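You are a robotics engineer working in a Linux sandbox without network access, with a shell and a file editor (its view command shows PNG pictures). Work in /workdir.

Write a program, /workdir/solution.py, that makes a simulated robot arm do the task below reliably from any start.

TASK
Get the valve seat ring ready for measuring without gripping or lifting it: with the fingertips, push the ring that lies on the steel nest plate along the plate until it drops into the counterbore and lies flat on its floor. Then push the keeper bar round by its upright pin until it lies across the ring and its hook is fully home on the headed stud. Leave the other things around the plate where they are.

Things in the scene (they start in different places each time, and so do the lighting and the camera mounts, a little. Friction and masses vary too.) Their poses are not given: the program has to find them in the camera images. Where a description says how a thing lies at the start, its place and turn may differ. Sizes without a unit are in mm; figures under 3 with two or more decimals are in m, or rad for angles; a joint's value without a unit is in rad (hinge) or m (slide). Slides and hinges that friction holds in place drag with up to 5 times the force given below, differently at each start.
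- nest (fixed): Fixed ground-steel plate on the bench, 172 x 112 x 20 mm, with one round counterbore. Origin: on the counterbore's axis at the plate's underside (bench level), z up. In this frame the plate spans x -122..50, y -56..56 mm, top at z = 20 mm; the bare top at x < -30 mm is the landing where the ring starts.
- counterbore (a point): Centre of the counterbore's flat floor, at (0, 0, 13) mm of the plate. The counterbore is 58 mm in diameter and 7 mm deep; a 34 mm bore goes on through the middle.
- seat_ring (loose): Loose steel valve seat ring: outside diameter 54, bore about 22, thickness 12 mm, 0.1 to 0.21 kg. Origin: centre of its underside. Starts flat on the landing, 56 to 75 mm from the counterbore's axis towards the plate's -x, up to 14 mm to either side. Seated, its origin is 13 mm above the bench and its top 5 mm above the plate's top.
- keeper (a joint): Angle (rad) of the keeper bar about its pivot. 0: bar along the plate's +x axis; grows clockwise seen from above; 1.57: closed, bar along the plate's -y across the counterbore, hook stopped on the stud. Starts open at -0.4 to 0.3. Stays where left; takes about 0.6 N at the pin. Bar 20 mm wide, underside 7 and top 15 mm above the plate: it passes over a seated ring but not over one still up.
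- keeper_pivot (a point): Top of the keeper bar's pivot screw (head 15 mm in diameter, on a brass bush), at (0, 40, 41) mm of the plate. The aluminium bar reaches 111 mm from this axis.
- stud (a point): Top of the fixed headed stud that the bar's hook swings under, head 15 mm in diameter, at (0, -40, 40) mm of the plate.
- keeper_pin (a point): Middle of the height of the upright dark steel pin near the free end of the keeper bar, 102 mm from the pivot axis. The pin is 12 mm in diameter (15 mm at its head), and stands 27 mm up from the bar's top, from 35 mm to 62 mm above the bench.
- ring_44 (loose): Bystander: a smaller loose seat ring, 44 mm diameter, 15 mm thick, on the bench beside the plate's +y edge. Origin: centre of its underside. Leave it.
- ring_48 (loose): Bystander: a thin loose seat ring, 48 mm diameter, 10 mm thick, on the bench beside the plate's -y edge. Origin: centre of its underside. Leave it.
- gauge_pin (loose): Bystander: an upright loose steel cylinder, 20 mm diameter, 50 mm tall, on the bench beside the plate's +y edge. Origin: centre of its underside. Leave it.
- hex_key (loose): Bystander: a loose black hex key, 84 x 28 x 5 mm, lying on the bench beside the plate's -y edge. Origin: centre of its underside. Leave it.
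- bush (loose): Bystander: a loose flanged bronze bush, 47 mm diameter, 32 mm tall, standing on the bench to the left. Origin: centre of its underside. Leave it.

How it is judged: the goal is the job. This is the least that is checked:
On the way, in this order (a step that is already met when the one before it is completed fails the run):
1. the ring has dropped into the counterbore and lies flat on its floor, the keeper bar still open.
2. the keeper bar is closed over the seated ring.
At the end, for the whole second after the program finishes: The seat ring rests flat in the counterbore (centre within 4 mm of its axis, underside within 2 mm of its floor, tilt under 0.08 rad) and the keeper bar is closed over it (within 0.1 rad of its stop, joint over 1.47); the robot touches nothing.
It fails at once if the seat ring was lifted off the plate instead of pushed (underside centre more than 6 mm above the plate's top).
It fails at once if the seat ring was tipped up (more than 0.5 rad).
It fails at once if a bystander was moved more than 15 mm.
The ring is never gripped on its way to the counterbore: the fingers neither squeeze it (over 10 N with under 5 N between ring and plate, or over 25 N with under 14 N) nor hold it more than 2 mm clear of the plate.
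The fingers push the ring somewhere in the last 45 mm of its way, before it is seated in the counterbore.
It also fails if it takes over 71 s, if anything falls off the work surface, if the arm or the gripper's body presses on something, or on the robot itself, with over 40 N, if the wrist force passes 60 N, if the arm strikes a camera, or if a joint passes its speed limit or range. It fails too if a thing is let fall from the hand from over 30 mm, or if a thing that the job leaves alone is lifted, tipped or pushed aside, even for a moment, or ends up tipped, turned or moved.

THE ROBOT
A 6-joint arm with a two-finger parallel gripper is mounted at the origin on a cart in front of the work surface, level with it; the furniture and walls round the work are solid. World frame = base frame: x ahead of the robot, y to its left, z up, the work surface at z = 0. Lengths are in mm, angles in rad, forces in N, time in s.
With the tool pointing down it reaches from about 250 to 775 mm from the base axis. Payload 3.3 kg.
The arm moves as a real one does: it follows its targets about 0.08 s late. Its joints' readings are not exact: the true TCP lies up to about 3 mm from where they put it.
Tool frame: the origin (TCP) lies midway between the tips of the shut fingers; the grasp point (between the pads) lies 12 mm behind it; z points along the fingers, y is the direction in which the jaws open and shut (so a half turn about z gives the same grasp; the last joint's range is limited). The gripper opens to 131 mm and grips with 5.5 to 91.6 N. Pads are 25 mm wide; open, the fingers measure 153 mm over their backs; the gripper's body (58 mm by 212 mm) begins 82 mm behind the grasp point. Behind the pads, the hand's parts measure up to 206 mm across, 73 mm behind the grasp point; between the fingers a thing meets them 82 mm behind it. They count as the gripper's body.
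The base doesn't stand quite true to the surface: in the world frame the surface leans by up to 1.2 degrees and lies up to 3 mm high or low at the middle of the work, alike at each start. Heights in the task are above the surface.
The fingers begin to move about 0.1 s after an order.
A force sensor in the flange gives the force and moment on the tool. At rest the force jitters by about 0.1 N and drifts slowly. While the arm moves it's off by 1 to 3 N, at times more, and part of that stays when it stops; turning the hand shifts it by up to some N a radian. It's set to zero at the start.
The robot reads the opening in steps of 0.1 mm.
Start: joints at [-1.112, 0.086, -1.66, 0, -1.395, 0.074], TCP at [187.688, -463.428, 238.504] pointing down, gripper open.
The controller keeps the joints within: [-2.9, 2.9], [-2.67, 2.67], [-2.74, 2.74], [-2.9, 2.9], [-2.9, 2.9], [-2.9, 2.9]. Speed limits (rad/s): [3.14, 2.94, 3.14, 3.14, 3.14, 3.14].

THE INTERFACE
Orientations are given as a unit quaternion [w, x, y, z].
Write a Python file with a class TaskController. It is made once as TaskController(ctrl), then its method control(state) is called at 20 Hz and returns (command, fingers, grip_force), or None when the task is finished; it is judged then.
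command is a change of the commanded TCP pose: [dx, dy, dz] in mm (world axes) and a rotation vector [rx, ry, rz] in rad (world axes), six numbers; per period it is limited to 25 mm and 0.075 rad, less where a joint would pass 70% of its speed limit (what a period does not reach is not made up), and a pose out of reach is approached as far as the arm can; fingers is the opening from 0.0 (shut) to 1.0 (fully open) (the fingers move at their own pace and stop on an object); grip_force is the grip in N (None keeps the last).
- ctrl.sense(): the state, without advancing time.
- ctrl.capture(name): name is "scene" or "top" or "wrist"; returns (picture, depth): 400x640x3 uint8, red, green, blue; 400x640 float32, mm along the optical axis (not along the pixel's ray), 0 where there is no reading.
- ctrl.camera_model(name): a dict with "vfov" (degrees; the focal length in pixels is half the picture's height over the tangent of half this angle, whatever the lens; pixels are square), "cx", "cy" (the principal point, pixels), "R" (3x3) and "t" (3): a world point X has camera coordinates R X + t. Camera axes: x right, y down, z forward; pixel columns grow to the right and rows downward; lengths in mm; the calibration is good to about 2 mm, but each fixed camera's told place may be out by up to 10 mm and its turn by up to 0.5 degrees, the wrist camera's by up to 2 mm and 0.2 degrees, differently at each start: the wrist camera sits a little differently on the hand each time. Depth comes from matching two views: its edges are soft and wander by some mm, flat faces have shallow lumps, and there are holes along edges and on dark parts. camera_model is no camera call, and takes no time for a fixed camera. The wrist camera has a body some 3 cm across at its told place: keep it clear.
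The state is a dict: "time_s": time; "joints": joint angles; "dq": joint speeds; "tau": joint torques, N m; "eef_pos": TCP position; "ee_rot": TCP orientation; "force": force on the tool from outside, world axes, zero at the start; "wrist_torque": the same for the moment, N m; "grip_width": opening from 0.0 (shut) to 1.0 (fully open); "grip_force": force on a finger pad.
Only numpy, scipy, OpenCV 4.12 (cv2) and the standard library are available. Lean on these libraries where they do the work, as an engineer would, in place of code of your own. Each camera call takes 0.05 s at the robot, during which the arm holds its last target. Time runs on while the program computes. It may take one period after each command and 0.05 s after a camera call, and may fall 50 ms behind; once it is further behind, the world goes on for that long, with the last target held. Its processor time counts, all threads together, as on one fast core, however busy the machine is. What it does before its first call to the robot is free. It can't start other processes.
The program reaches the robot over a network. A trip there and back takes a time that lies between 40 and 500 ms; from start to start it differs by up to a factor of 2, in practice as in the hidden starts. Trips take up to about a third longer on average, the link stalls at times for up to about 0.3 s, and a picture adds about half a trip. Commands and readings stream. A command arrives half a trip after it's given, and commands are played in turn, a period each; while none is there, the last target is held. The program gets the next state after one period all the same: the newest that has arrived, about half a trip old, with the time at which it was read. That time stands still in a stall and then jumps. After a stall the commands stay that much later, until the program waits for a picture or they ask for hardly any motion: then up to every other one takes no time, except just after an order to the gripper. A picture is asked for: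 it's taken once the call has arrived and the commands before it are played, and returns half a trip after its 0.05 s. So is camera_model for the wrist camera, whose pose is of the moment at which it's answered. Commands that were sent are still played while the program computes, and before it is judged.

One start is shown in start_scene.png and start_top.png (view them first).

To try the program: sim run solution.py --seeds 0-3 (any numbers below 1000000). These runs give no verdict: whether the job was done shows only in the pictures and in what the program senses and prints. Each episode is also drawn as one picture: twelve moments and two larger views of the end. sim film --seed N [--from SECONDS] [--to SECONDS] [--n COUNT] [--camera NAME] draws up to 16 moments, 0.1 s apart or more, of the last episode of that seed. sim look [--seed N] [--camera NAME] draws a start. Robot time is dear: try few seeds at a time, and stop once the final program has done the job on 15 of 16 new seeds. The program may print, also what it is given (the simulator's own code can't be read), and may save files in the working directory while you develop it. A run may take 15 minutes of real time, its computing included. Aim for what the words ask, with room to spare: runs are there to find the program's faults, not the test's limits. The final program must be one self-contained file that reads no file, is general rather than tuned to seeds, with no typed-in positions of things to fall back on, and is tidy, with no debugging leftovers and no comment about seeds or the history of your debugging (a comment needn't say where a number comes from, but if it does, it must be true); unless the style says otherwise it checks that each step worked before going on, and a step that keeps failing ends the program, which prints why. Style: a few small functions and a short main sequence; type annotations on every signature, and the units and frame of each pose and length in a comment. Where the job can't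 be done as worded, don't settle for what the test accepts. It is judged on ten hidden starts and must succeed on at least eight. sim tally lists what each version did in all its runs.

View /workdir/start_scene.png

View /workdir/start_top.png

```bash
cd /workdir; ls -la; sim --help; sim run --help; sim look --help; sim film --help; nproc; python3 -c "import matplotlib; print(matplotlib.__version__)"
```

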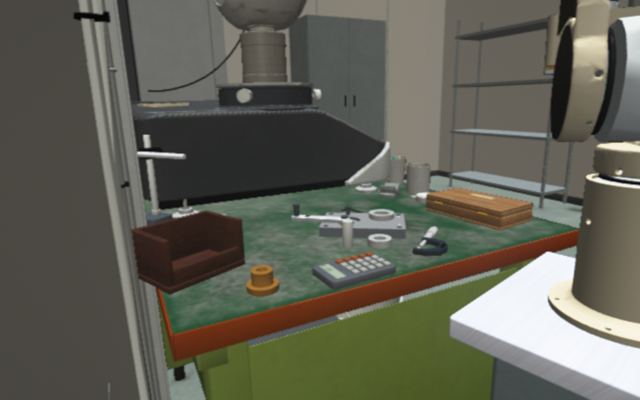

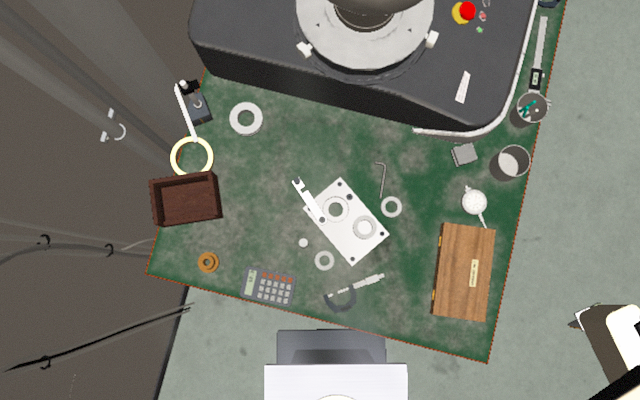

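```text
total 724
drwxr-xr-x  3 agent agent   4096 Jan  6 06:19 .
drwxr-xr-x 23 root  root    4096 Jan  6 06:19 ..
drwxr-xr-x  2 agent agent   4096 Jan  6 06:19 pics
-rw-r--r--  1 agent agent 299328 Jan  1  1970 start_scene.png
-rw-r--r--  1 agent agent 423536 Jan  1  1970 start_top.png
usage: sim [-h] {run,look,film,tally} ...

positional arguments:
  {run,look,film,tally}

options:
  -h, --help            show this help message and exit
usage: sim run [-h] [--seeds SEEDS] [--film] program

positional arguments:
  program

options:
  -h, --help     show this help message and exit
  --seeds SEEDS
  --film
usage: sim look [-h] [--seed SEED] [--camera CAMERA]

options:
  -h, --help       show this help message and exit
  --seed SEED
  --camera CAMERA
usage: sim film [-h] [--seed SEED] [--from START] [--to STOP] [--n N]
                [--camera CAMERA]

options:
  -h, --help       show this help message and exit
  --seed SEED
  --from START
  --to STOP
  --n N
  --camera CAMERA
4
Traceback (most recent call last):
  File "<string>", line 1, in <module>
    import matplotlib; print(matplotlib.__version__)
    ^^^^^^^^^^^^^^^^^
ModuleNotFoundError: No module named 'matplotlib'
```

```bash
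cd /workdir; for s in 1 2 3; do sim look --seed $s --camera top; done; sim look --seed 1 --camera wrist; sim look --seed 1; ls pics
cat > probe.py <<'E'
import numpy as np, pickle, time
class TaskController:
    def __init__(s, ctrl):
        s.c=ctrl; s.n=0
    def control(s, st):
        d={'st':st}
        for n in ['top','scene','wrist']:
            t=s.c.sense()['time_s']
            d[n]=s.c.capture(n); d[n+'_m']=s.c.camera_model(n)
            print(n,t,s.c.sense()['time_s'],d[n+'_m'])
        print(st)
        pickle.dump(d,open('d0_%d.pkl'%(time.time()*1000%1e8),'wb'))
        return None
E
sim run probe.py --seeds 0-5; ls
```

```text
picture: /workdir/pics/look_1.png
picture: /workdir/pics/look_2.png
picture: /workdir/pics/look_3.png
picture: /workdir/pics/look_4.png
picture: /workdir/pics/look_5.png
look_1.png
look_2.png
look_3.png
look_4.png
look_5.png
seed 0: ran (2.51 s)
  peaks (forces smoothed over 0.04 s; joint_speed as a share of its limit): {'wrist_N': 0.02, 'joint_speed': 0.0}
  printed:
    top 0.0 0.2333 {'vfov': 36.74247429572421, 'cx': 319.0052952911199, 'cy': 201.08725035525563, 'R': array([[-1.75389087e-04, -9.99957094e-01,  9.26166905e-03],
           [-9.90937333e-01, -1.07028040e-03, -1.34320722e-01],
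           [ 1.34324871e-01, -9.20129202e-03, -9.90894629e-01]]), 't': array([  52.50184877,  541.74814735, 1304.67684836])}
    scene 0.2333 0.5417 {'vfov': 52.369165343557555, 'cx': 327.0023107875506, 'cy': 201.62520365727138, 'R': array([[-0.68125846, -0.73183011, -0.01765226],
           [-0.15272009,  0.1656671 , -0.97428486],
           [ 0.7159354 , -0.66104394, -0.22462727]]), 't': array([356.30735935, 129.680052  , 497.59580058])}
    wrist 0.5417 1.1167 {'vfov': 62.13033425899035, 'cx': 320.91144065122654, 'cy': 199.39622977605683, 'R': array([[-9.26992297e-01, -3.75080260e-01, -2.83108804e-04],
           [-3.65165111e-01,  9.02314581e-01,  2.29091330e-01],
           [-8.56721825e-02,  2.12469280e-01, -9.73404891e-01]]), 't': array([  4.58953272, 454.82797653, 540.69588531])}
    {'time_s': 0.0, 'joints': array([-1.11201766e+00,  8.64918689e-02, -1.66076543e+00,  1.14289341e-04,
           -1.39519868e+00,  7.39679851e-02]), 'dq': array([ 0.00106485, -0.00093112, -0.00332023, -0.00090403, -0.00239658,
           -0.0004081 ]), 'tau': array([ 2.26275535e-01, -2.87322764e+01,  2.30195115e+01, -9.49917242e-01,
           -1.16540091e-02,  2.78734469e-03]), 'eef_pos': array([ 187.61843079, -463.21959013,  238.08691545]), 'ee_rot': array([-2.62969457e-04,  8.29266200e-01, -5.58853630e-01, -3.46903182e-04]), 'force': array([0., 0., 0.]), 'wrist_torque': array([-6.27189659e-05, -8.82475888e-04,  5.33818842e-04]), 'grip_force': 0.0, 'grip_width': 0.9998932764140877}
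seed 1: ran (2.52 s)
  peaks (forces smoothed over 0.04 s; joint_speed as a share of its limit): {'wrist_N': 0.02, 'joint_speed': 0.0}
  printed:
    top 0.0 0.2417 {'vfov': 36.74247429572421, 'cx': 319.0052952911199, 'cy': 201.08725035525563, 'R': array([[-0.01900976, -0.99977504,  0.00940753],
           [-0.99372014,  0.01785524, -0.11046024],
           [ 0.11026742, -0.01144828, -0.99383602]]), 't': array([  49.83732581,  503.09471532, 1310.49659269])}
    scene 0.2417 0.5583 {'vfov': 52.369165343557555, 'cx': 327.0023107875506, 'cy': 201.62520365727138, 'R': array([[-0.65154282, -0.75860611,  0.00295373],
           [-0.17639568,  0.14771151, -0.9731731 ],
           [ 0.73781875, -0.63458497, -0.23005522]]), 't': array([395.75810361, 136.27676132, 484.81143433])}
    wrist 0.5583 1.1167 {'vfov': 62.13033425899035, 'cx': 320.91144065122654, 'cy': 199.39622977605683, 'R': array([[-9.26992296e-01, -3.75080262e-01, -2.83232302e-04],
           [-3.65165142e-01,  9.02314577e-01,  2.29091299e-01],
           [-8.56720596e-02,  2.12469296e-01, -9.73404899e-01]]), 't': array([  4.58865478, 454.82806706, 540.69530532])}
    {'time_s': 0.0, 'joints': array([-1.11200270e+00,  8.65055776e-02, -1.66078629e+00,  9.93998469e-05,
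           -1.39519445e+00,  7.40075510e-02]), 'dq': array([-0.00082626,  0.00040198, -0.00291689,  0.00012031,  0.00286581,
            0.00197806]), 'tau': array([ 2.27801429e-01, -2.87415034e+01,  2.30229941e+01, -9.48872265e-01,
           -3.87839212e-03,  6.52536804e-03]), 'eef_pos': array([ 187.61725954, -463.2119148 ,  238.07112942]), 'ee_rot': array([-2.64120807e-04,  8.29260047e-01, -5.58862749e-01, -3.63720132e-04]), 'force': array([0., 0., 0.]), 'wrist_torque': array([0.0102284 , 0.00681854, 0.00385417]), 'grip_force': 0.0, 'grip_width': 0.9998932764140877}
seed 2: ran (2.06 s)
  peaks (forces smoothed over 0.04 s; joint_speed as a share of its limit): {'wrist_N': 0.02, 'joint_speed': 0.0}
  printed:
    top 0.0 0.15 {'vfov': 36.74247429572421, 'cx': 319.0052952911199, 'cy': 201.08725035525563, 'R': array([[-2.98495653e-02, -9.99554376e-01, -2.30806202e-04],
           [-9.90742687e-01,  2.96170145e-02, -1.32483055e-01],
           [ 1.32430854e-01, -3.72589206e-03, -9.91185243e-01]]), 't': array([  57.29953486,  526.06425431, 1333.03709592])}
    scene 0.15 0.3583 {'vfov': 52.369165343557555, 'cx': 327.0023107875506, 'cy': 201.62520365727138, 'R': array([[-0.66359194, -0.74803511,  0.00944479],
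           [-0.18385029,  0.15083213, -0.97131289],
           [ 0.72515157, -0.64629184, -0.23761746]]), 't': array([358.78996684, 137.44079933, 500.55757787])}
    wrist 0.3583 0.7083 {'vfov': 62.13033425899035, 'cx': 320.91144065122654, 'cy': 199.39622977605683, 'R': array([[-9.26992318e-01, -3.75080208e-01, -2.83075621e-04],
           [-3.65165039e-01,  9.02314566e-01,  2.29091506e-01],
           [-8.56722665e-02,  2.12469435e-01, -9.73404850e-01]]), 't': array([  4.58282614, 454.82817731, 540.69703445])}
    {'time_s': 0.0, 'joints': array([-1.11198256e+00,  8.65060896e-02, -1.66077667e+00,  1.12894426e-04,
           -1.39521073e+00,  7.40195516e-02]), 'dq': array([-0.00116729, -0.00130543,  0.00115743,  0.00122082,  0.00154072,
           -0.00241894]), 'tau': array([ 2.26300813e-01, -2.87477060e+01,  2.30192365e+01, -9.50057517e-01,
           -1.10155266e-02, -5.09590881e-03]), 'eef_pos': array([ 187.62999997, -463.20459901,  238.07467901]), 'ee_rot': array([-2.71660446e-04,  8.29261658e-01, -5.58860355e-01, -3.63540515e-04]), 'force': array([0., 0., 0.]), 'wrist_torque': array([-0.00015702,  0.00148596,  0.00112055]), 'grip_force': 0.0, 'grip_width': 0.9998932764140877}
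seed 3: ran (2.27 s)
  peaks (forces smoothed over 0.04 s; joint_speed as a share of its limit): {'wrist_N': 0.02, 'joint_speed': 0.0}
  printed:
    top 0.0 0.2 {'vfov': 36.74247429572421, 'cx': 319.0052952911199, 'cy': 201.08725035525563, 'R': array([[-0.01225753, -0.99990905,  0.00562572],
           [-0.99299625,  0.01151123, -0.11758375],
           [ 0.1175083 , -0.0070276 , -0.99304703]]), 't': array([  43.06888968,  520.90298325, 1333.23734359])}
    scene 0.2 0.475 {'vfov': 52.369165343557555, 'cx': 327.0023107875506, 'cy': 201.62520365727138, 'R': array([[-0.64989246, -0.75928577,  0.03353959],
           [-0.18936089,  0.1190254 , -0.97466682],
           [ 0.73605858, -0.63977971, -0.22113274]]), 't': array([377.08248565, 160.73159627, 494.84883517])}
    wrist 0.475 0.9 {'vfov': 62.13033425899035, 'cx': 320.91144065122654, 'cy': 199.39622977605683, 'R': array([[-9.26992349e-01, -3.75080131e-01, -2.83226652e-04],
           [-3.65165018e-01,  9.02314640e-01,  2.29091249e-01],
           [-8.56720163e-02,  2.12469260e-01, -9.73404910e-01]]), 't': array([  4.5874376 , 454.82811197, 540.69528683])}
    {'time_s': 0.0, 'joints': array([-1.11199707e+00,  8.65033981e-02, -1.66079161e+00,  1.11194504e-04,
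           -1.39517432e+00,  7.39996692e-02]), 'dq': array([-0.00161766,  0.00128628, -0.00028234,  0.00176519, -0.00065657,
           -0.00177674]), 'tau': array([ 2.20411482e-01, -2.87581269e+01,  2.30176513e+01, -9.42163237e-01,
           -7.69506971e-03, -1.03634401e-03]), 'eef_pos': array([ 187.62557498, -463.21328451,  238.06915291]), 'ee_rot': array([-2.64948552e-04,  8.29263247e-01, -5.58858007e-01, -3.53462653e-04]), 'force': array([0., 0., 0.]), 'wrist_torque': array([-0.00805225,  0.0012612 ,  0.00613843]), 'grip_force': 0.0, 'grip_width': 0.9998932764140877}
seed 4: ran (2.46 s)
  peaks (forces smoothed over 0.04 s; joint_speed as a share of its limit): {'wrist_N': 0.02, 'joint_speed': 0.0}
  printed:
    top 0.0 0.2333 {'vfov': 36.74247429572421, 'cx': 319.0052952911199, 'cy': 201.08725035525563, 'R': array([[-0.03476107, -0.99934209,  0.0103471 ],
           [-0.98989772,  0.03300487, -0.1378883 ],
           [ 0.13745607, -0.01503571, -0.99039374]]), 't': array([  52.87674948,  540.09091665, 1290.76785331])}
    scene 0.2333 0.5583 {'vfov': 52.369165343557555, 'cx': 327.0023107875506, 'cy': 201.62520365727138, 'R': array([[-0.66732602, -0.74450597,  0.01966853],
           [-0.20004882,  0.15374702, -0.96764783],
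           [ 0.71739561, -0.64967124, -0.25153693]]), 't': array([381.60669696, 151.32468893, 513.01863316])}
    wrist 0.5583 1.075 {'vfov': 62.13033425899035, 'cx': 320.91144065122654, 'cy': 199.39622977605683, 'R': array([[-9.26992330e-01, -3.75080179e-01, -2.83238050e-04],
           [-3.65165051e-01,  9.02314580e-01,  2.29091431e-01],
           [-8.56720852e-02,  2.12469428e-01, -9.73404867e-01]]), 't': array([  4.59034377, 454.82789895, 540.6950808 ])}
    {'time_s': 0.0, 'joints': array([-1.11199917e+00,  8.65062073e-02, -1.66078089e+00,  1.23188736e-04,
           -1.39519133e+00,  7.39986495e-02]), 'dq': array([-0.00060155,  0.00056748, -0.00135947, -0.00098656, -0.00137853,
            0.00024241]), 'tau': array([ 2.25073670e-01, -2.87531656e+01,  2.30176198e+01, -9.47267101e-01,
           -1.73083721e-02, -3.87780738e-03]), 'eef_pos': array([ 187.62761439, -463.21048933,  238.07214124]), 'ee_rot': array([-2.72334207e-04,  8.29262356e-01, -5.58859324e-01, -3.54486522e-04]), 'force': array([0., 0., 0.]), 'wrist_torque': array([ 0.00142841, -0.00267159,  0.01250175]), 'grip_force': 0.0, 'grip_width': 0.9998932764140877}
seed 5: ran (2.18 s)
  peaks (forces smoothed over 0.04 s; joint_speed as a share of its limit): {'wrist_N': 0.02, 'joint_speed': 0.0}
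  printed:
    top 0.0 0.1167 {'vfov': 36.74247429572421, 'cx': 319.0052952911199, 'cy': 201.08725035525563, 'R': array([[-0.02281471, -0.99970058,  0.0088458 ],
           [-0.98927052,  0.02129777, -0.14453457],
           [ 0.1443029 , -0.01204841, -0.98946021]]), 't': array([  48.86094659,  529.36579143, 1322.90073178])}
    scene 0.1167 0.5083 {'vfov': 52.369165343557555, 'cx': 327.0023107875506, 'cy': 201.62520365727138, 'R': array([[-6.50703482e-01, -7.59331541e-01,  7.67432829e-04],
           [-1.45922897e-01,  1.24055577e-01, -9.81486995e-01],
           [ 7.45178828e-01, -6.38768992e-01, -1.91527254e-01]]), 't': array([398.00961753, 153.47767609, 494.05906467])}
    wrist 0.5083 0.825 {'vfov': 62.13033425899035, 'cx': 320.91144065122654, 'cy': 199.39622977605683, 'R': array([[-9.26992326e-01, -3.75080188e-01, -2.83191030e-04],
           [-3.65165066e-01,  9.02314620e-01,  2.29091250e-01],
           [-8.56720618e-02,  2.12469242e-01, -9.73404910e-01]]), 't': array([  4.58332487, 454.82834308, 540.69716146])}
    {'time_s': 0.0, 'joints': array([-1.11199594e+00,  8.64903463e-02, -1.66078478e+00,  8.83831438e-05,
           -1.39518849e+00,  7.39798540e-02]), 'dq': array([ 0.00044044,  0.00280606, -0.00191486, -0.0022067 ,  0.00072651,
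           -0.0004511 ]), 'tau': array([ 2.25769683e-01, -2.87660620e+01,  2.30105719e+01, -9.44023910e-01,
           -1.91969371e-02,  3.24867024e-03]), 'eef_pos': array([ 187.61852678, -463.21541168,  238.07996575]), 'ee_rot': array([-2.53785709e-04,  8.29270217e-01, -5.58847667e-01, -3.56551870e-04]), 'force': array([0., 0., 0.]), 'wrist_torque': array([-0.01203157, -0.00423164, -0.00102646]), 'grip_force': 0.0, 'grip_width': 0.9998932764140877}
6 run
d0_16426403.pkl
d0_16426834.pkl
d0_16427038.pkl
d0_16427646.pkl
d0_16434392.pkl
d0_16434464.pkl
pics
probe.py
start_scene.png
start_top.png
```

```bash
cd /workdir; cat > v0.py <<'E'
import pickle,glob,numpy as np,cv2
def hm(d,m):
    dep=d; f=200/np.tan(np.radians(m['vfov'])/2)
    v,u=np.mgrid[:400,:640]
    P=np.stack([(u-m['cx'])/f*dep,(v-m['cy'])/f*dep,dep],-1)
    return (P-m['t'])@m['R']
rows=[];tops=[]
for fn in sorted(glob.glob('d0_*.pkl')):
    d=pickle.load(open(fn,'rb'))
    im,dep=d['top'];W=hm(dep,d['top_m'])
    z=np.clip((W[...,2]+15)/70*255,0,255).astype(np.uint8)
    c=cv2.applyColorMap(z,cv2.COLORMAP_TURBO);c[dep==0]=0
    s=np.s_[130:310,250:450]
    rows.append(np.vstack([cv2.resize(x[s],None,fx=2.6,fy=2.6,interpolation=cv2.INTER_CUBIC) for x in (im[...,::-1],c)]))
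    tops.append(im[...,::-1])
    print(-d['top_m']['R'].T@d['top_m']['t'],-d['scene_m']['R'].T@d['scene_m']['t'], W[220,345])
from scipy.spatial.transform import Rotation as Ro
q=d['st']['ee_rot'];R=Ro.from_quat([*q[1:],q[0]]).as_matrix();m=d['wrist_m']
print(R, R.T@(-m['R'].T@m['t']-d['st']['eef_pos']), m['R']@R)
cv2.imwrite('a.png',np.hstack(rows[:3]));cv2.imwrite('b.png',np.hstack(rows[3:]))
cv2.imwrite('c.png',np.vstack([np.hstack(tops[:3]),np.hstack(tops[3:])]))
E
python3 v0.py
```

View /workdir/a.png

View /workdir/c.png

View /workdir/pics/look_4.png

```text
[ 361.11617368   46.43820313 1384.97482431] [-88.73838846 583.77646613 253.4398404 ] [478.31081395 -21.62378455  23.77094027]
[ 356.37767159   55.84616322 1357.52183493] [-75.8109836  587.74891831 242.98531415] [461.56403129 -16.80833164  17.27839978]
[ 346.36943886   46.66030047 1390.99452322] [-99.62145314 571.16328112 249.0505466 ] [483.90458027 -16.50595112  22.4232381 ]
[ 361.59712309   65.08413124 1365.07902861] [-93.70429569 568.20542708 244.40852802] [502.1856003   -6.29765989   9.95639444]
[ 359.04893668   54.42394449 1352.29349453] [-83.1089109  594.13619257 267.96649832] [499.16876388 -21.91663134  23.79114888]
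[ 333.90231323   53.51084772 1385.03708029] [-86.7802035  598.77110523 244.95667355] [489.21015813 -21.93668703  10.28671972]
[[ 3.75378315e-01 -9.26871634e-01 -3.07700589e-04]
 [-9.26871272e-01 -3.75378440e-01  8.19430222e-04]
 [-8.75010796e-04 -2.23974995e-05 -9.99999617e-01]] [  66.67232139   -4.26839208 -184.09972411] [[-3.21518455e-04  9.99999914e-01  2.61074964e-04]
 [-9.73605004e-01 -2.53444401e-04 -2.28239417e-01]
 [-2.28239331e-01 -3.27567076e-04  9.73605002e-01]]
```

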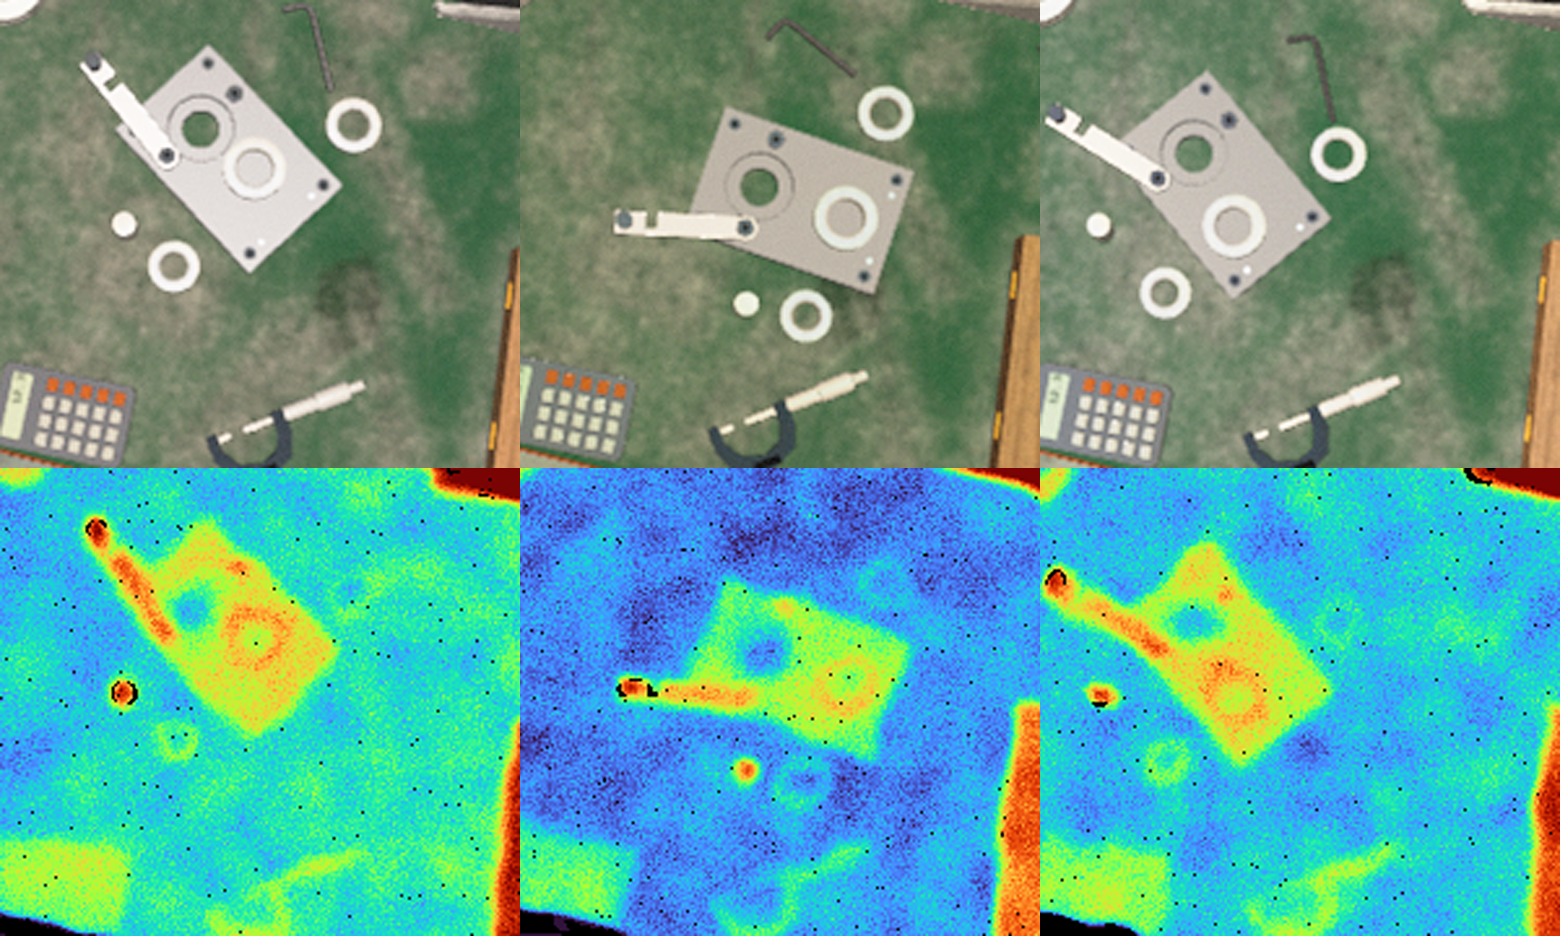

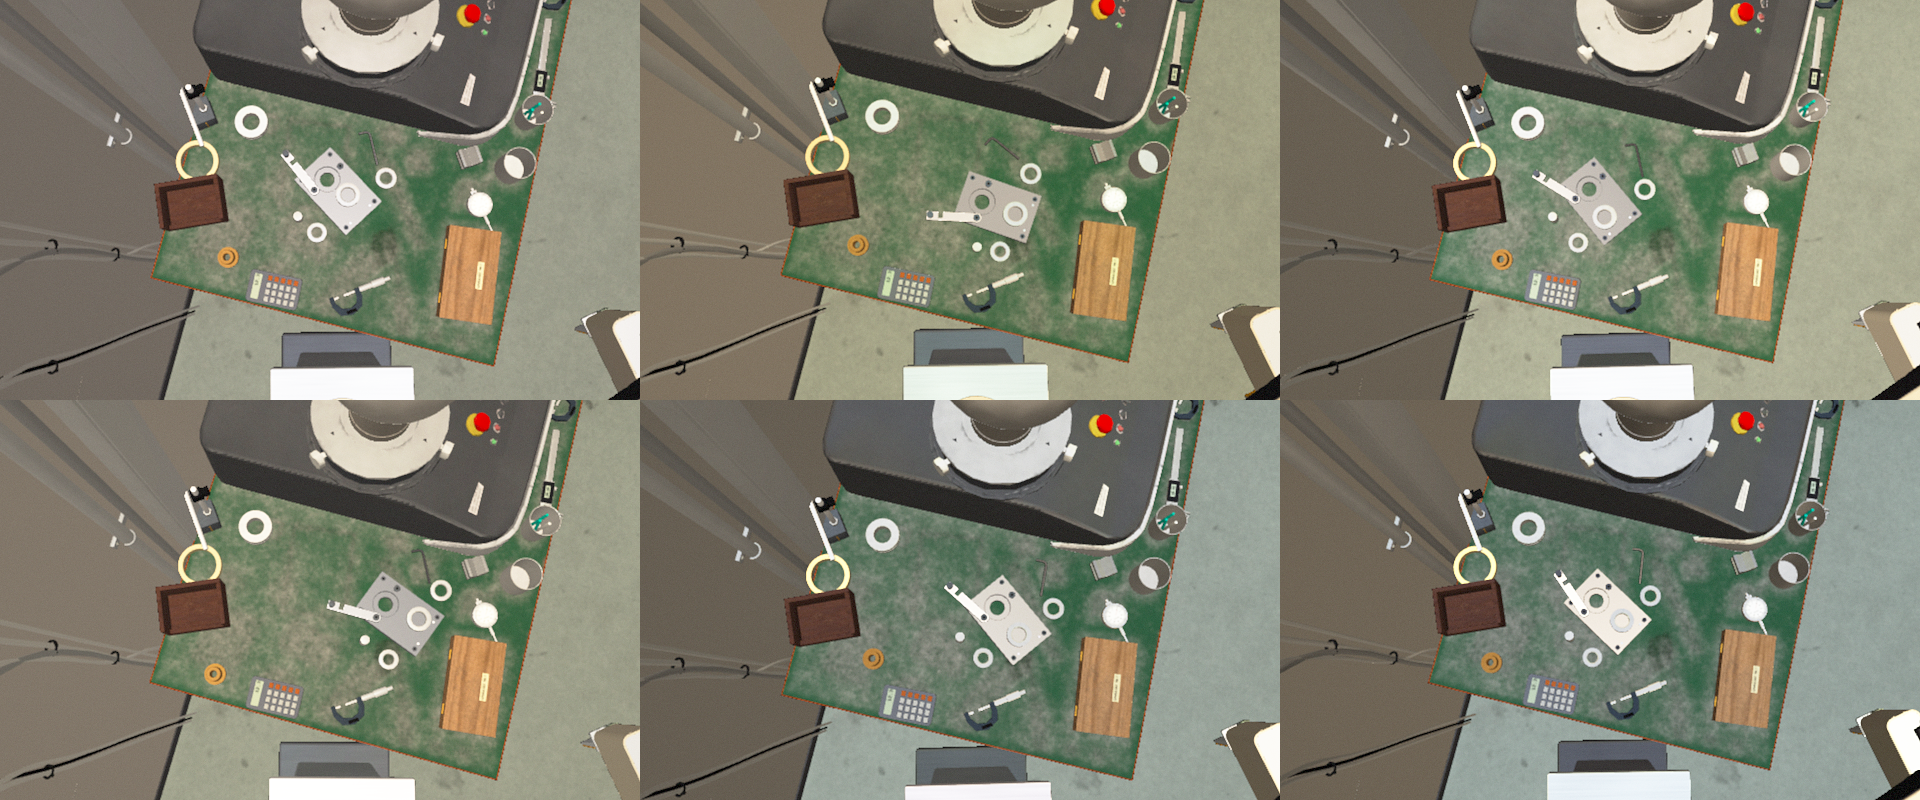

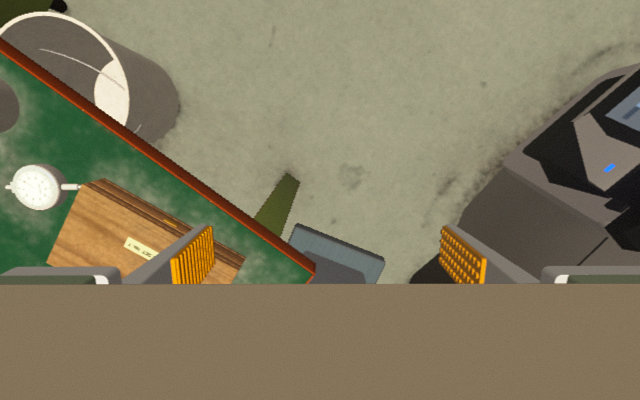

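```bash
cd /workdir; cat > v1.py <<'E'
import pickle,glob,numpy as np,cv2
from scipy import ndimage
def hm(d,m):
    dep=d; f=200/np.tan(np.radians(m['vfov'])/2)
    v,u=np.mgrid[:400,:640]
    P=np.stack([(u-m['cx'])/f*dep,(v-m['cy'])/f*dep,dep],-1)
    return (P-m['t'])@m['R']
d=pickle.load(open(sorted(glob.glob('d0_*.pkl'))[0],'rb'))
H=np.full((250,400),-50.)
for n in ['top','scene']:
    im,dep=d[n];W=hm(dep,d[n+'_m'])[dep>0]
    r=((1000-W[:,0])/4).astype(int);c=((800-W[:,1])/4).astype(int)
    ok=(r>=0)&(r<250)&(c>=0)&(c<400)&(W[:,2]<900)
    np.maximum.at(H,(r[ok],c[ok]),W[ok,2])
c=cv2.applyColorMap(np.clip((H+50)/450*255,0,255).astype(np.uint8),cv2.COLORMAP_TURBO)
c=cv2.resize(c,None,fx=4,fy=4,interpolation=0)
for x in range(0,1000,100):
    cv2.line(c,(0,1000-x),(1600,1000-x),(255,255,255));cv2.putText(c,str(x),(0,995-x),0,.6,(255,255,255))
for y in range(-700,800,100):
    cv2.line(c,(800-y,0),(800-y,1000),(255,255,255));cv2.putText(c,str(y),(800-y,20),0,.6,(255,255,255))
cv2.imwrite('a.png',c)
np.set_printoptions(linewidth=200)
for x in range(640,860,20): print(x,[int(H[(1000-x)//4-1:(1000-x)//4+2,(800-y)//4-1:(800-y)//4+2].max()) for y in range(300,-350,-50)])
E
python3 v1.py
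```

View /workdir/a.png

```text
640 [70, 9, 6, 10, 37, 13, 19, 16, 13, 12, 11, 15, 128]
660 [175, 2, 2, 10, 29, 15, 11, 17, 12, 13, 76, 174, 173]
680 [173, 6, 29, 12, 10, 15, 8, 8, 16, 208, 213, 192, 180]
700 [172, 8, 32, 20, 11, 10, 11, 13, 248, 247, 224, 198, 178]
720 [194, 5, 23, 19, 9, 11, 235, 260, 261, 248, 228, 202, 176]
740 [188, 2, 31, 10, 6, 245, 580, 592, 574, 255, 231, 205, 179]
760 [205, 153, 10, 235, 251, 299, 516, 500, 531, 311, 235, 211, 180]
780 [206, 170, 242, 256, 258, 315, 490, 474, 491, 322, 267, 213, 181]
800 [209, 249, 256, 256, 257, 495, 464, 459, 479, 322, 289, 209, 184]
820 [235, 255, 255, 255, 259, 497, 454, 457, 455, 361, 293, 213, 189]
840 [404, 253, 255, 255, 259, 495, 453, 2, 454, 331, 304, 218, 191]
```

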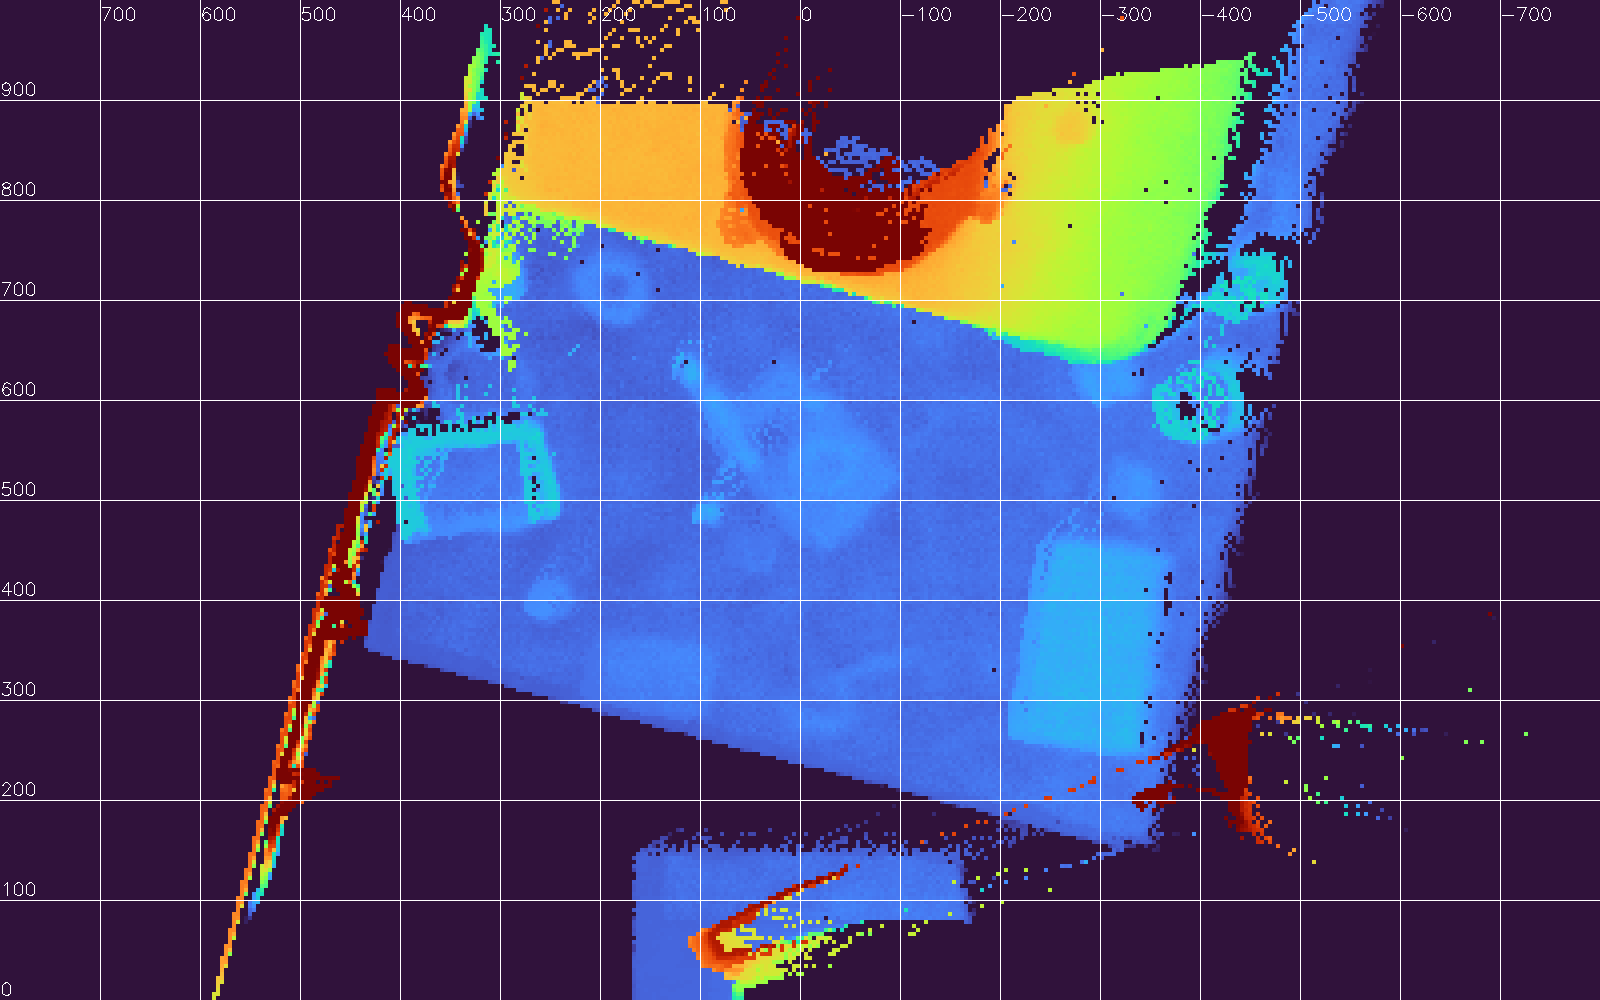

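```bash
cd /workdir; cat > base.py <<'E'
import numpy as np, cv2, pickle, time
from scipy.spatial.transform import Rotation as Rot
def cloud(depth,m):
    f=200/np.tan(np.radians(m['vfov'])/2)
    v,u=np.nonzero(depth); d=depth[v,u]
    return (np.c_[(u-m['cx'])/f*d,(v-m['cy'])/f*d,d]-m['t'])@m['R']
def rz(a): return Rot.from_euler('z',a).as_matrix()
def coarse(P,cell=3.):
    r=np.hypot(P[:,0],P[:,1])
    P=P[(r>200)&(r<850)&(P[:,0]>0)&(np.abs(P[:,2])<80)]
    A=np.c_[P[:,:2],np.ones(len(P))]
    c=np.array([0,0,np.median(P[:,2])])
    for tol in (15,10,6,5):
        k=np.abs(P[:,2]-A@c)<tol
        c=np.linalg.lstsq(A[k][::7],P[k,2][::7],rcond=None)[0]
    h=np.clip(P[:,2]-A@c,-5,40)
    lo=P[:,:2].min(0); ij=np.rint((P[:,:2]-lo)/cell).astype(int); shape=ij.max(0)+1
    idx=np.ravel_multi_index(ij.T,shape)
    S,N=[cv2.GaussianBlur(np.bincount(idx,w,shape.prod()).reshape(shape).astype(np.float32),(0,0),0.7) for w in (h,None)]
    H=np.where(N>0.05,S/np.maximum(N,0.05),40).astype(np.float32)
    n=50; g=np.arange(-n,n+1)*cell; G=np.stack(np.meshgrid(g,g,indexing='ij'),-1)
    H=np.minimum(H,24)
    res=[]
    for a in np.radians(np.arange(0,360,5)):
        x,y=np.moveaxis(G@rz(a)[:2,:2],-1,0); r=np.hypot(x,y)
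        out=np.maximum(np.abs(x+36)-86,np.abs(y)-56)
        T=np.select([r<17,r<29,out<0],[0,13,20],0).astype(np.float32)
        W=((out<15)*np.where(r<17,4,1)).astype(np.float32)
        E=(cv2.matchTemplate(H*H,W,cv2.TM_CCORR)-2*cv2.matchTemplate(H,W*T,cv2.TM_CCORR)+(W*T*T).sum())/W.sum()
        i=np.unravel_index(E.argmin(),E.shape)
        res.append((np.sqrt(E[i]),a,lo+(np.array(i)+n)*cell))
    res.sort(key=lambda t:t[0])
    return res,c
E
cat > v2.py <<'E'
from base import *
import glob
for fn in sorted(glob.glob('d0_*.pkl')):
    d=pickle.load(open(fn,'rb'))
    t=time.process_time();res,c=coarse(cloud(d['top'][1],d['top_m']));t=time.process_time()-t
    b=res[0]; o=[r for r in res if abs((r[1]-b[1]+np.pi)%(2*np.pi)-np.pi)>.6 or np.linalg.norm(r[2]-b[2])>30][0]
    print(round(t,2),b[0],np.degrees(b[1]),b[2],'|',o[0],np.degrees(o[1]),o[2],c)
E
python3 v2.py
```

```text
0.52 5.6494594 45.0 [571.21368696  21.19841284] | 9.061523 80.0 [562.21368696  24.19841284] [-6.89266642e-03 -1.18201006e-02  1.03119279e+01]
0.5 5.575446 70.0 [505.66257172 -10.81283297] | 9.360673 145.0 [424.66257172 -28.81283297] [-7.02877450e-03 -1.06505605e-03  1.10644769e+00]
0.52 5.384549 40.0 [558.3742546   62.21415059] | 9.211939 119.99999999999999 [471.3742546   80.21415059] [-1.11059176e-03 -3.49566554e-03  4.40710782e+00]
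0.49 5.4394474 55.0 [533.86818982 -98.09097788] | 8.563099 330.0 [ 554.86818982 -188.09097788] [-8.23233912e-03 -6.01406096e-03  1.52439301e+01]
0.48 5.1007147 40.0 [529.04539557 -50.45603102] | 9.162576 75.0 [523.04539557 -47.45603102] [-0.00959807 -0.00545218 -2.93246435]
0.48 5.389993 45.0 [534.65559667  43.18299488] | 8.916647 125.00000000000001 [444.65559667  52.18299488] [-5.76971247e-03 -5.36546252e-03 -1.01612091e+01]
```

```bash
cd /workdir; cat > probe.py <<'E'
import sys; 
E
cat base.py > probe.py; cat >> probe.py <<'E'
def down(yaw): return Rot.from_euler('z',yaw)*Rot.from_euler('x',np.pi)
class TaskController:
    def __init__(s, ctrl):
        s.c=ctrl; s.g=s.main(); s.log=[]; s.open=1.0; s.d={}
    def control(s, st):
        s.st=st; 
        r=next(s.g,None)
        s.log.append((st,s.p.copy()))
        if r is None: s.d['log']=s.log; pickle.dump(s.d,open('d1_%d.pkl'%(time.time()*1000%1e8),'wb'))
        return r
    def step(s,p,R):
        cmd=np.r_[p-s.p,(R*s.R.inv()).as_rotvec()]; s.p=p; s.R=R
        yield cmd,s.open,10.
    def move(s,p,R,v=250,w=.8):
        p0,R0=s.p,s.R; rv=(R*R0.inv()).as_rotvec()
        n=int(max(np.linalg.norm(p-p0)/v,np.linalg.norm(rv)/w,.3)*1.57*20)
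        for i in range(1,n+1):
            a=.5-.5*np.cos(np.pi*i/n)
            yield from s.step(p0+a*(p-p0),Rot.from_rotvec(a*rv)*R0)
    def wait(s,t):
        for i in range(int(t*20)): yield from s.step(s.p,s.R)
    def snap(s,k):
        s.d[k]=(s.c.capture('wrist'),s.c.camera_model('wrist'),s.c.sense())
        print(k,s.st['time_s'],s.st['eef_pos']-s.p,s.st['force'],s.st['grip_width'])
    def main(s):
        s.p=s.st['eef_pos'].copy(); q=s.st['ee_rot']; s.R=Rot.from_quat([*q[1:],q[0]])
        top=s.c.capture('top'); m=s.c.camera_model('top'); s.d['top']=(top,m)
        res,c=coarse(cloud(top[1],m)); _,a,o=res[0]; s.d['coarse']=(a,o)
        P=lambda x,y,z: np.r_[o,0]+rz(a)@[x,y,z]
        yield from s.move(P(-45,0,130),down(a))
        yield from s.wait(.6); s.snap('open')
        s.open=0.
        yield from s.wait(2); s.snap('shut')
        s.open=.23
        yield from s.move(P(-70,0,80),down(a))
        yield from s.wait(.6); s.snap('low')
        s.d['scene']=(s.c.capture('scene'),s.c.camera_model('scene'))
E
sim run probe.py --seeds 0-3
```

```text
seed 0: ran (11.62 s, 0.16 s of it while the program computed)
  peaks (forces smoothed over 0.04 s; joint_speed as a share of its limit): {'wrist_N': 2.36, 'joint_speed': 0.14}
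  printed:
    open 5.2 [ 0.01228746 -0.24828955  0.39282673] [-5.76910749 -6.48763384 -0.42588128] 0.9998932764140877
    shut 7.7417 [ 0.03501978 -0.11627839  0.38015834] [-5.49510909 -6.56233851 -0.12062812] 0.00384204909284952
    low 9.3417 [ 0.12855485  0.22474404 -0.42877904] [-5.26379485 -6.27026431  0.09525013] 0.2295624332977588
seed 1: ran (12.26 s, 0.17 s of it while the program computed)
  peaks (forces smoothed over 0.04 s; joint_speed as a share of its limit): {'wrist_N': 2.27, 'joint_speed': 0.13}
  printed:
    open 5.7167 [ 0.0352461  -0.27645484  0.4130421 ] [-1.71820233  5.7031208   0.27857165] 0.9998932764140877
    shut 8.2917 [ 0.04232187 -0.137501    0.39553577] [-1.91142724  5.84871003  0.40382884] 0.00384204909284952
    low 9.9167 [ 0.0378753   0.34826675 -0.4869548 ] [-1.72441005  5.90263868  0.18349282] 0.2295624332977588
seed 2: ran (10.42 s, 0.17 s of it while the program computed)
  peaks (forces smoothed over 0.04 s; joint_speed as a share of its limit): {'wrist_N': 2.28, 'joint_speed': 0.19}
  printed:
    open 4.7333 [ 0.04802044 -0.35447597  0.40140366] [-0.42488679  1.49492045  0.39350941] 0.9998932764140877
    shut 7.075 [ 0.01637104 -0.20142677  0.38263083] [-0.35221274  1.49748359  0.3183963 ] 0.00384204909284952
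    low 8.4833 [-0.12807179 -0.0511563   0.17526479] [-0.57028985  1.53545125  0.14174747] 0.2295624332977588
seed 3: ran (10.95 s, 0.23 s of it while the program computed)
  peaks (forces smoothed over 0.04 s; joint_speed as a share of its limit): {'wrist_N': 2.39, 'joint_speed': 0.17}
  printed:
    open 4.8583 [ 0.03343664 -0.22266077  0.3955097 ] [-1.93600485 -0.54352736  0.14168518] 0.9998932764140877
    shut 7.3167 [ 0.0386895  -0.20310746  0.39315285] [-1.96137976 -0.45295944 -0.07225547] 0.00384204909284952
    low 8.8417 [-0.12435242  0.08232559  0.00594137] [-1.78429244 -0.06322497 -0.55473184] 0.2295624332977588
seed 0 drawn, picture: /workdir/pics/film_10_0.png
seed 1 drawn, picture: /workdir/pics/film_10_1.png
seed 2 drawn, picture: /workdir/pics/film_10_2.png
seed 3 drawn, picture: /workdir/pics/film_10_3.png
4 run
```

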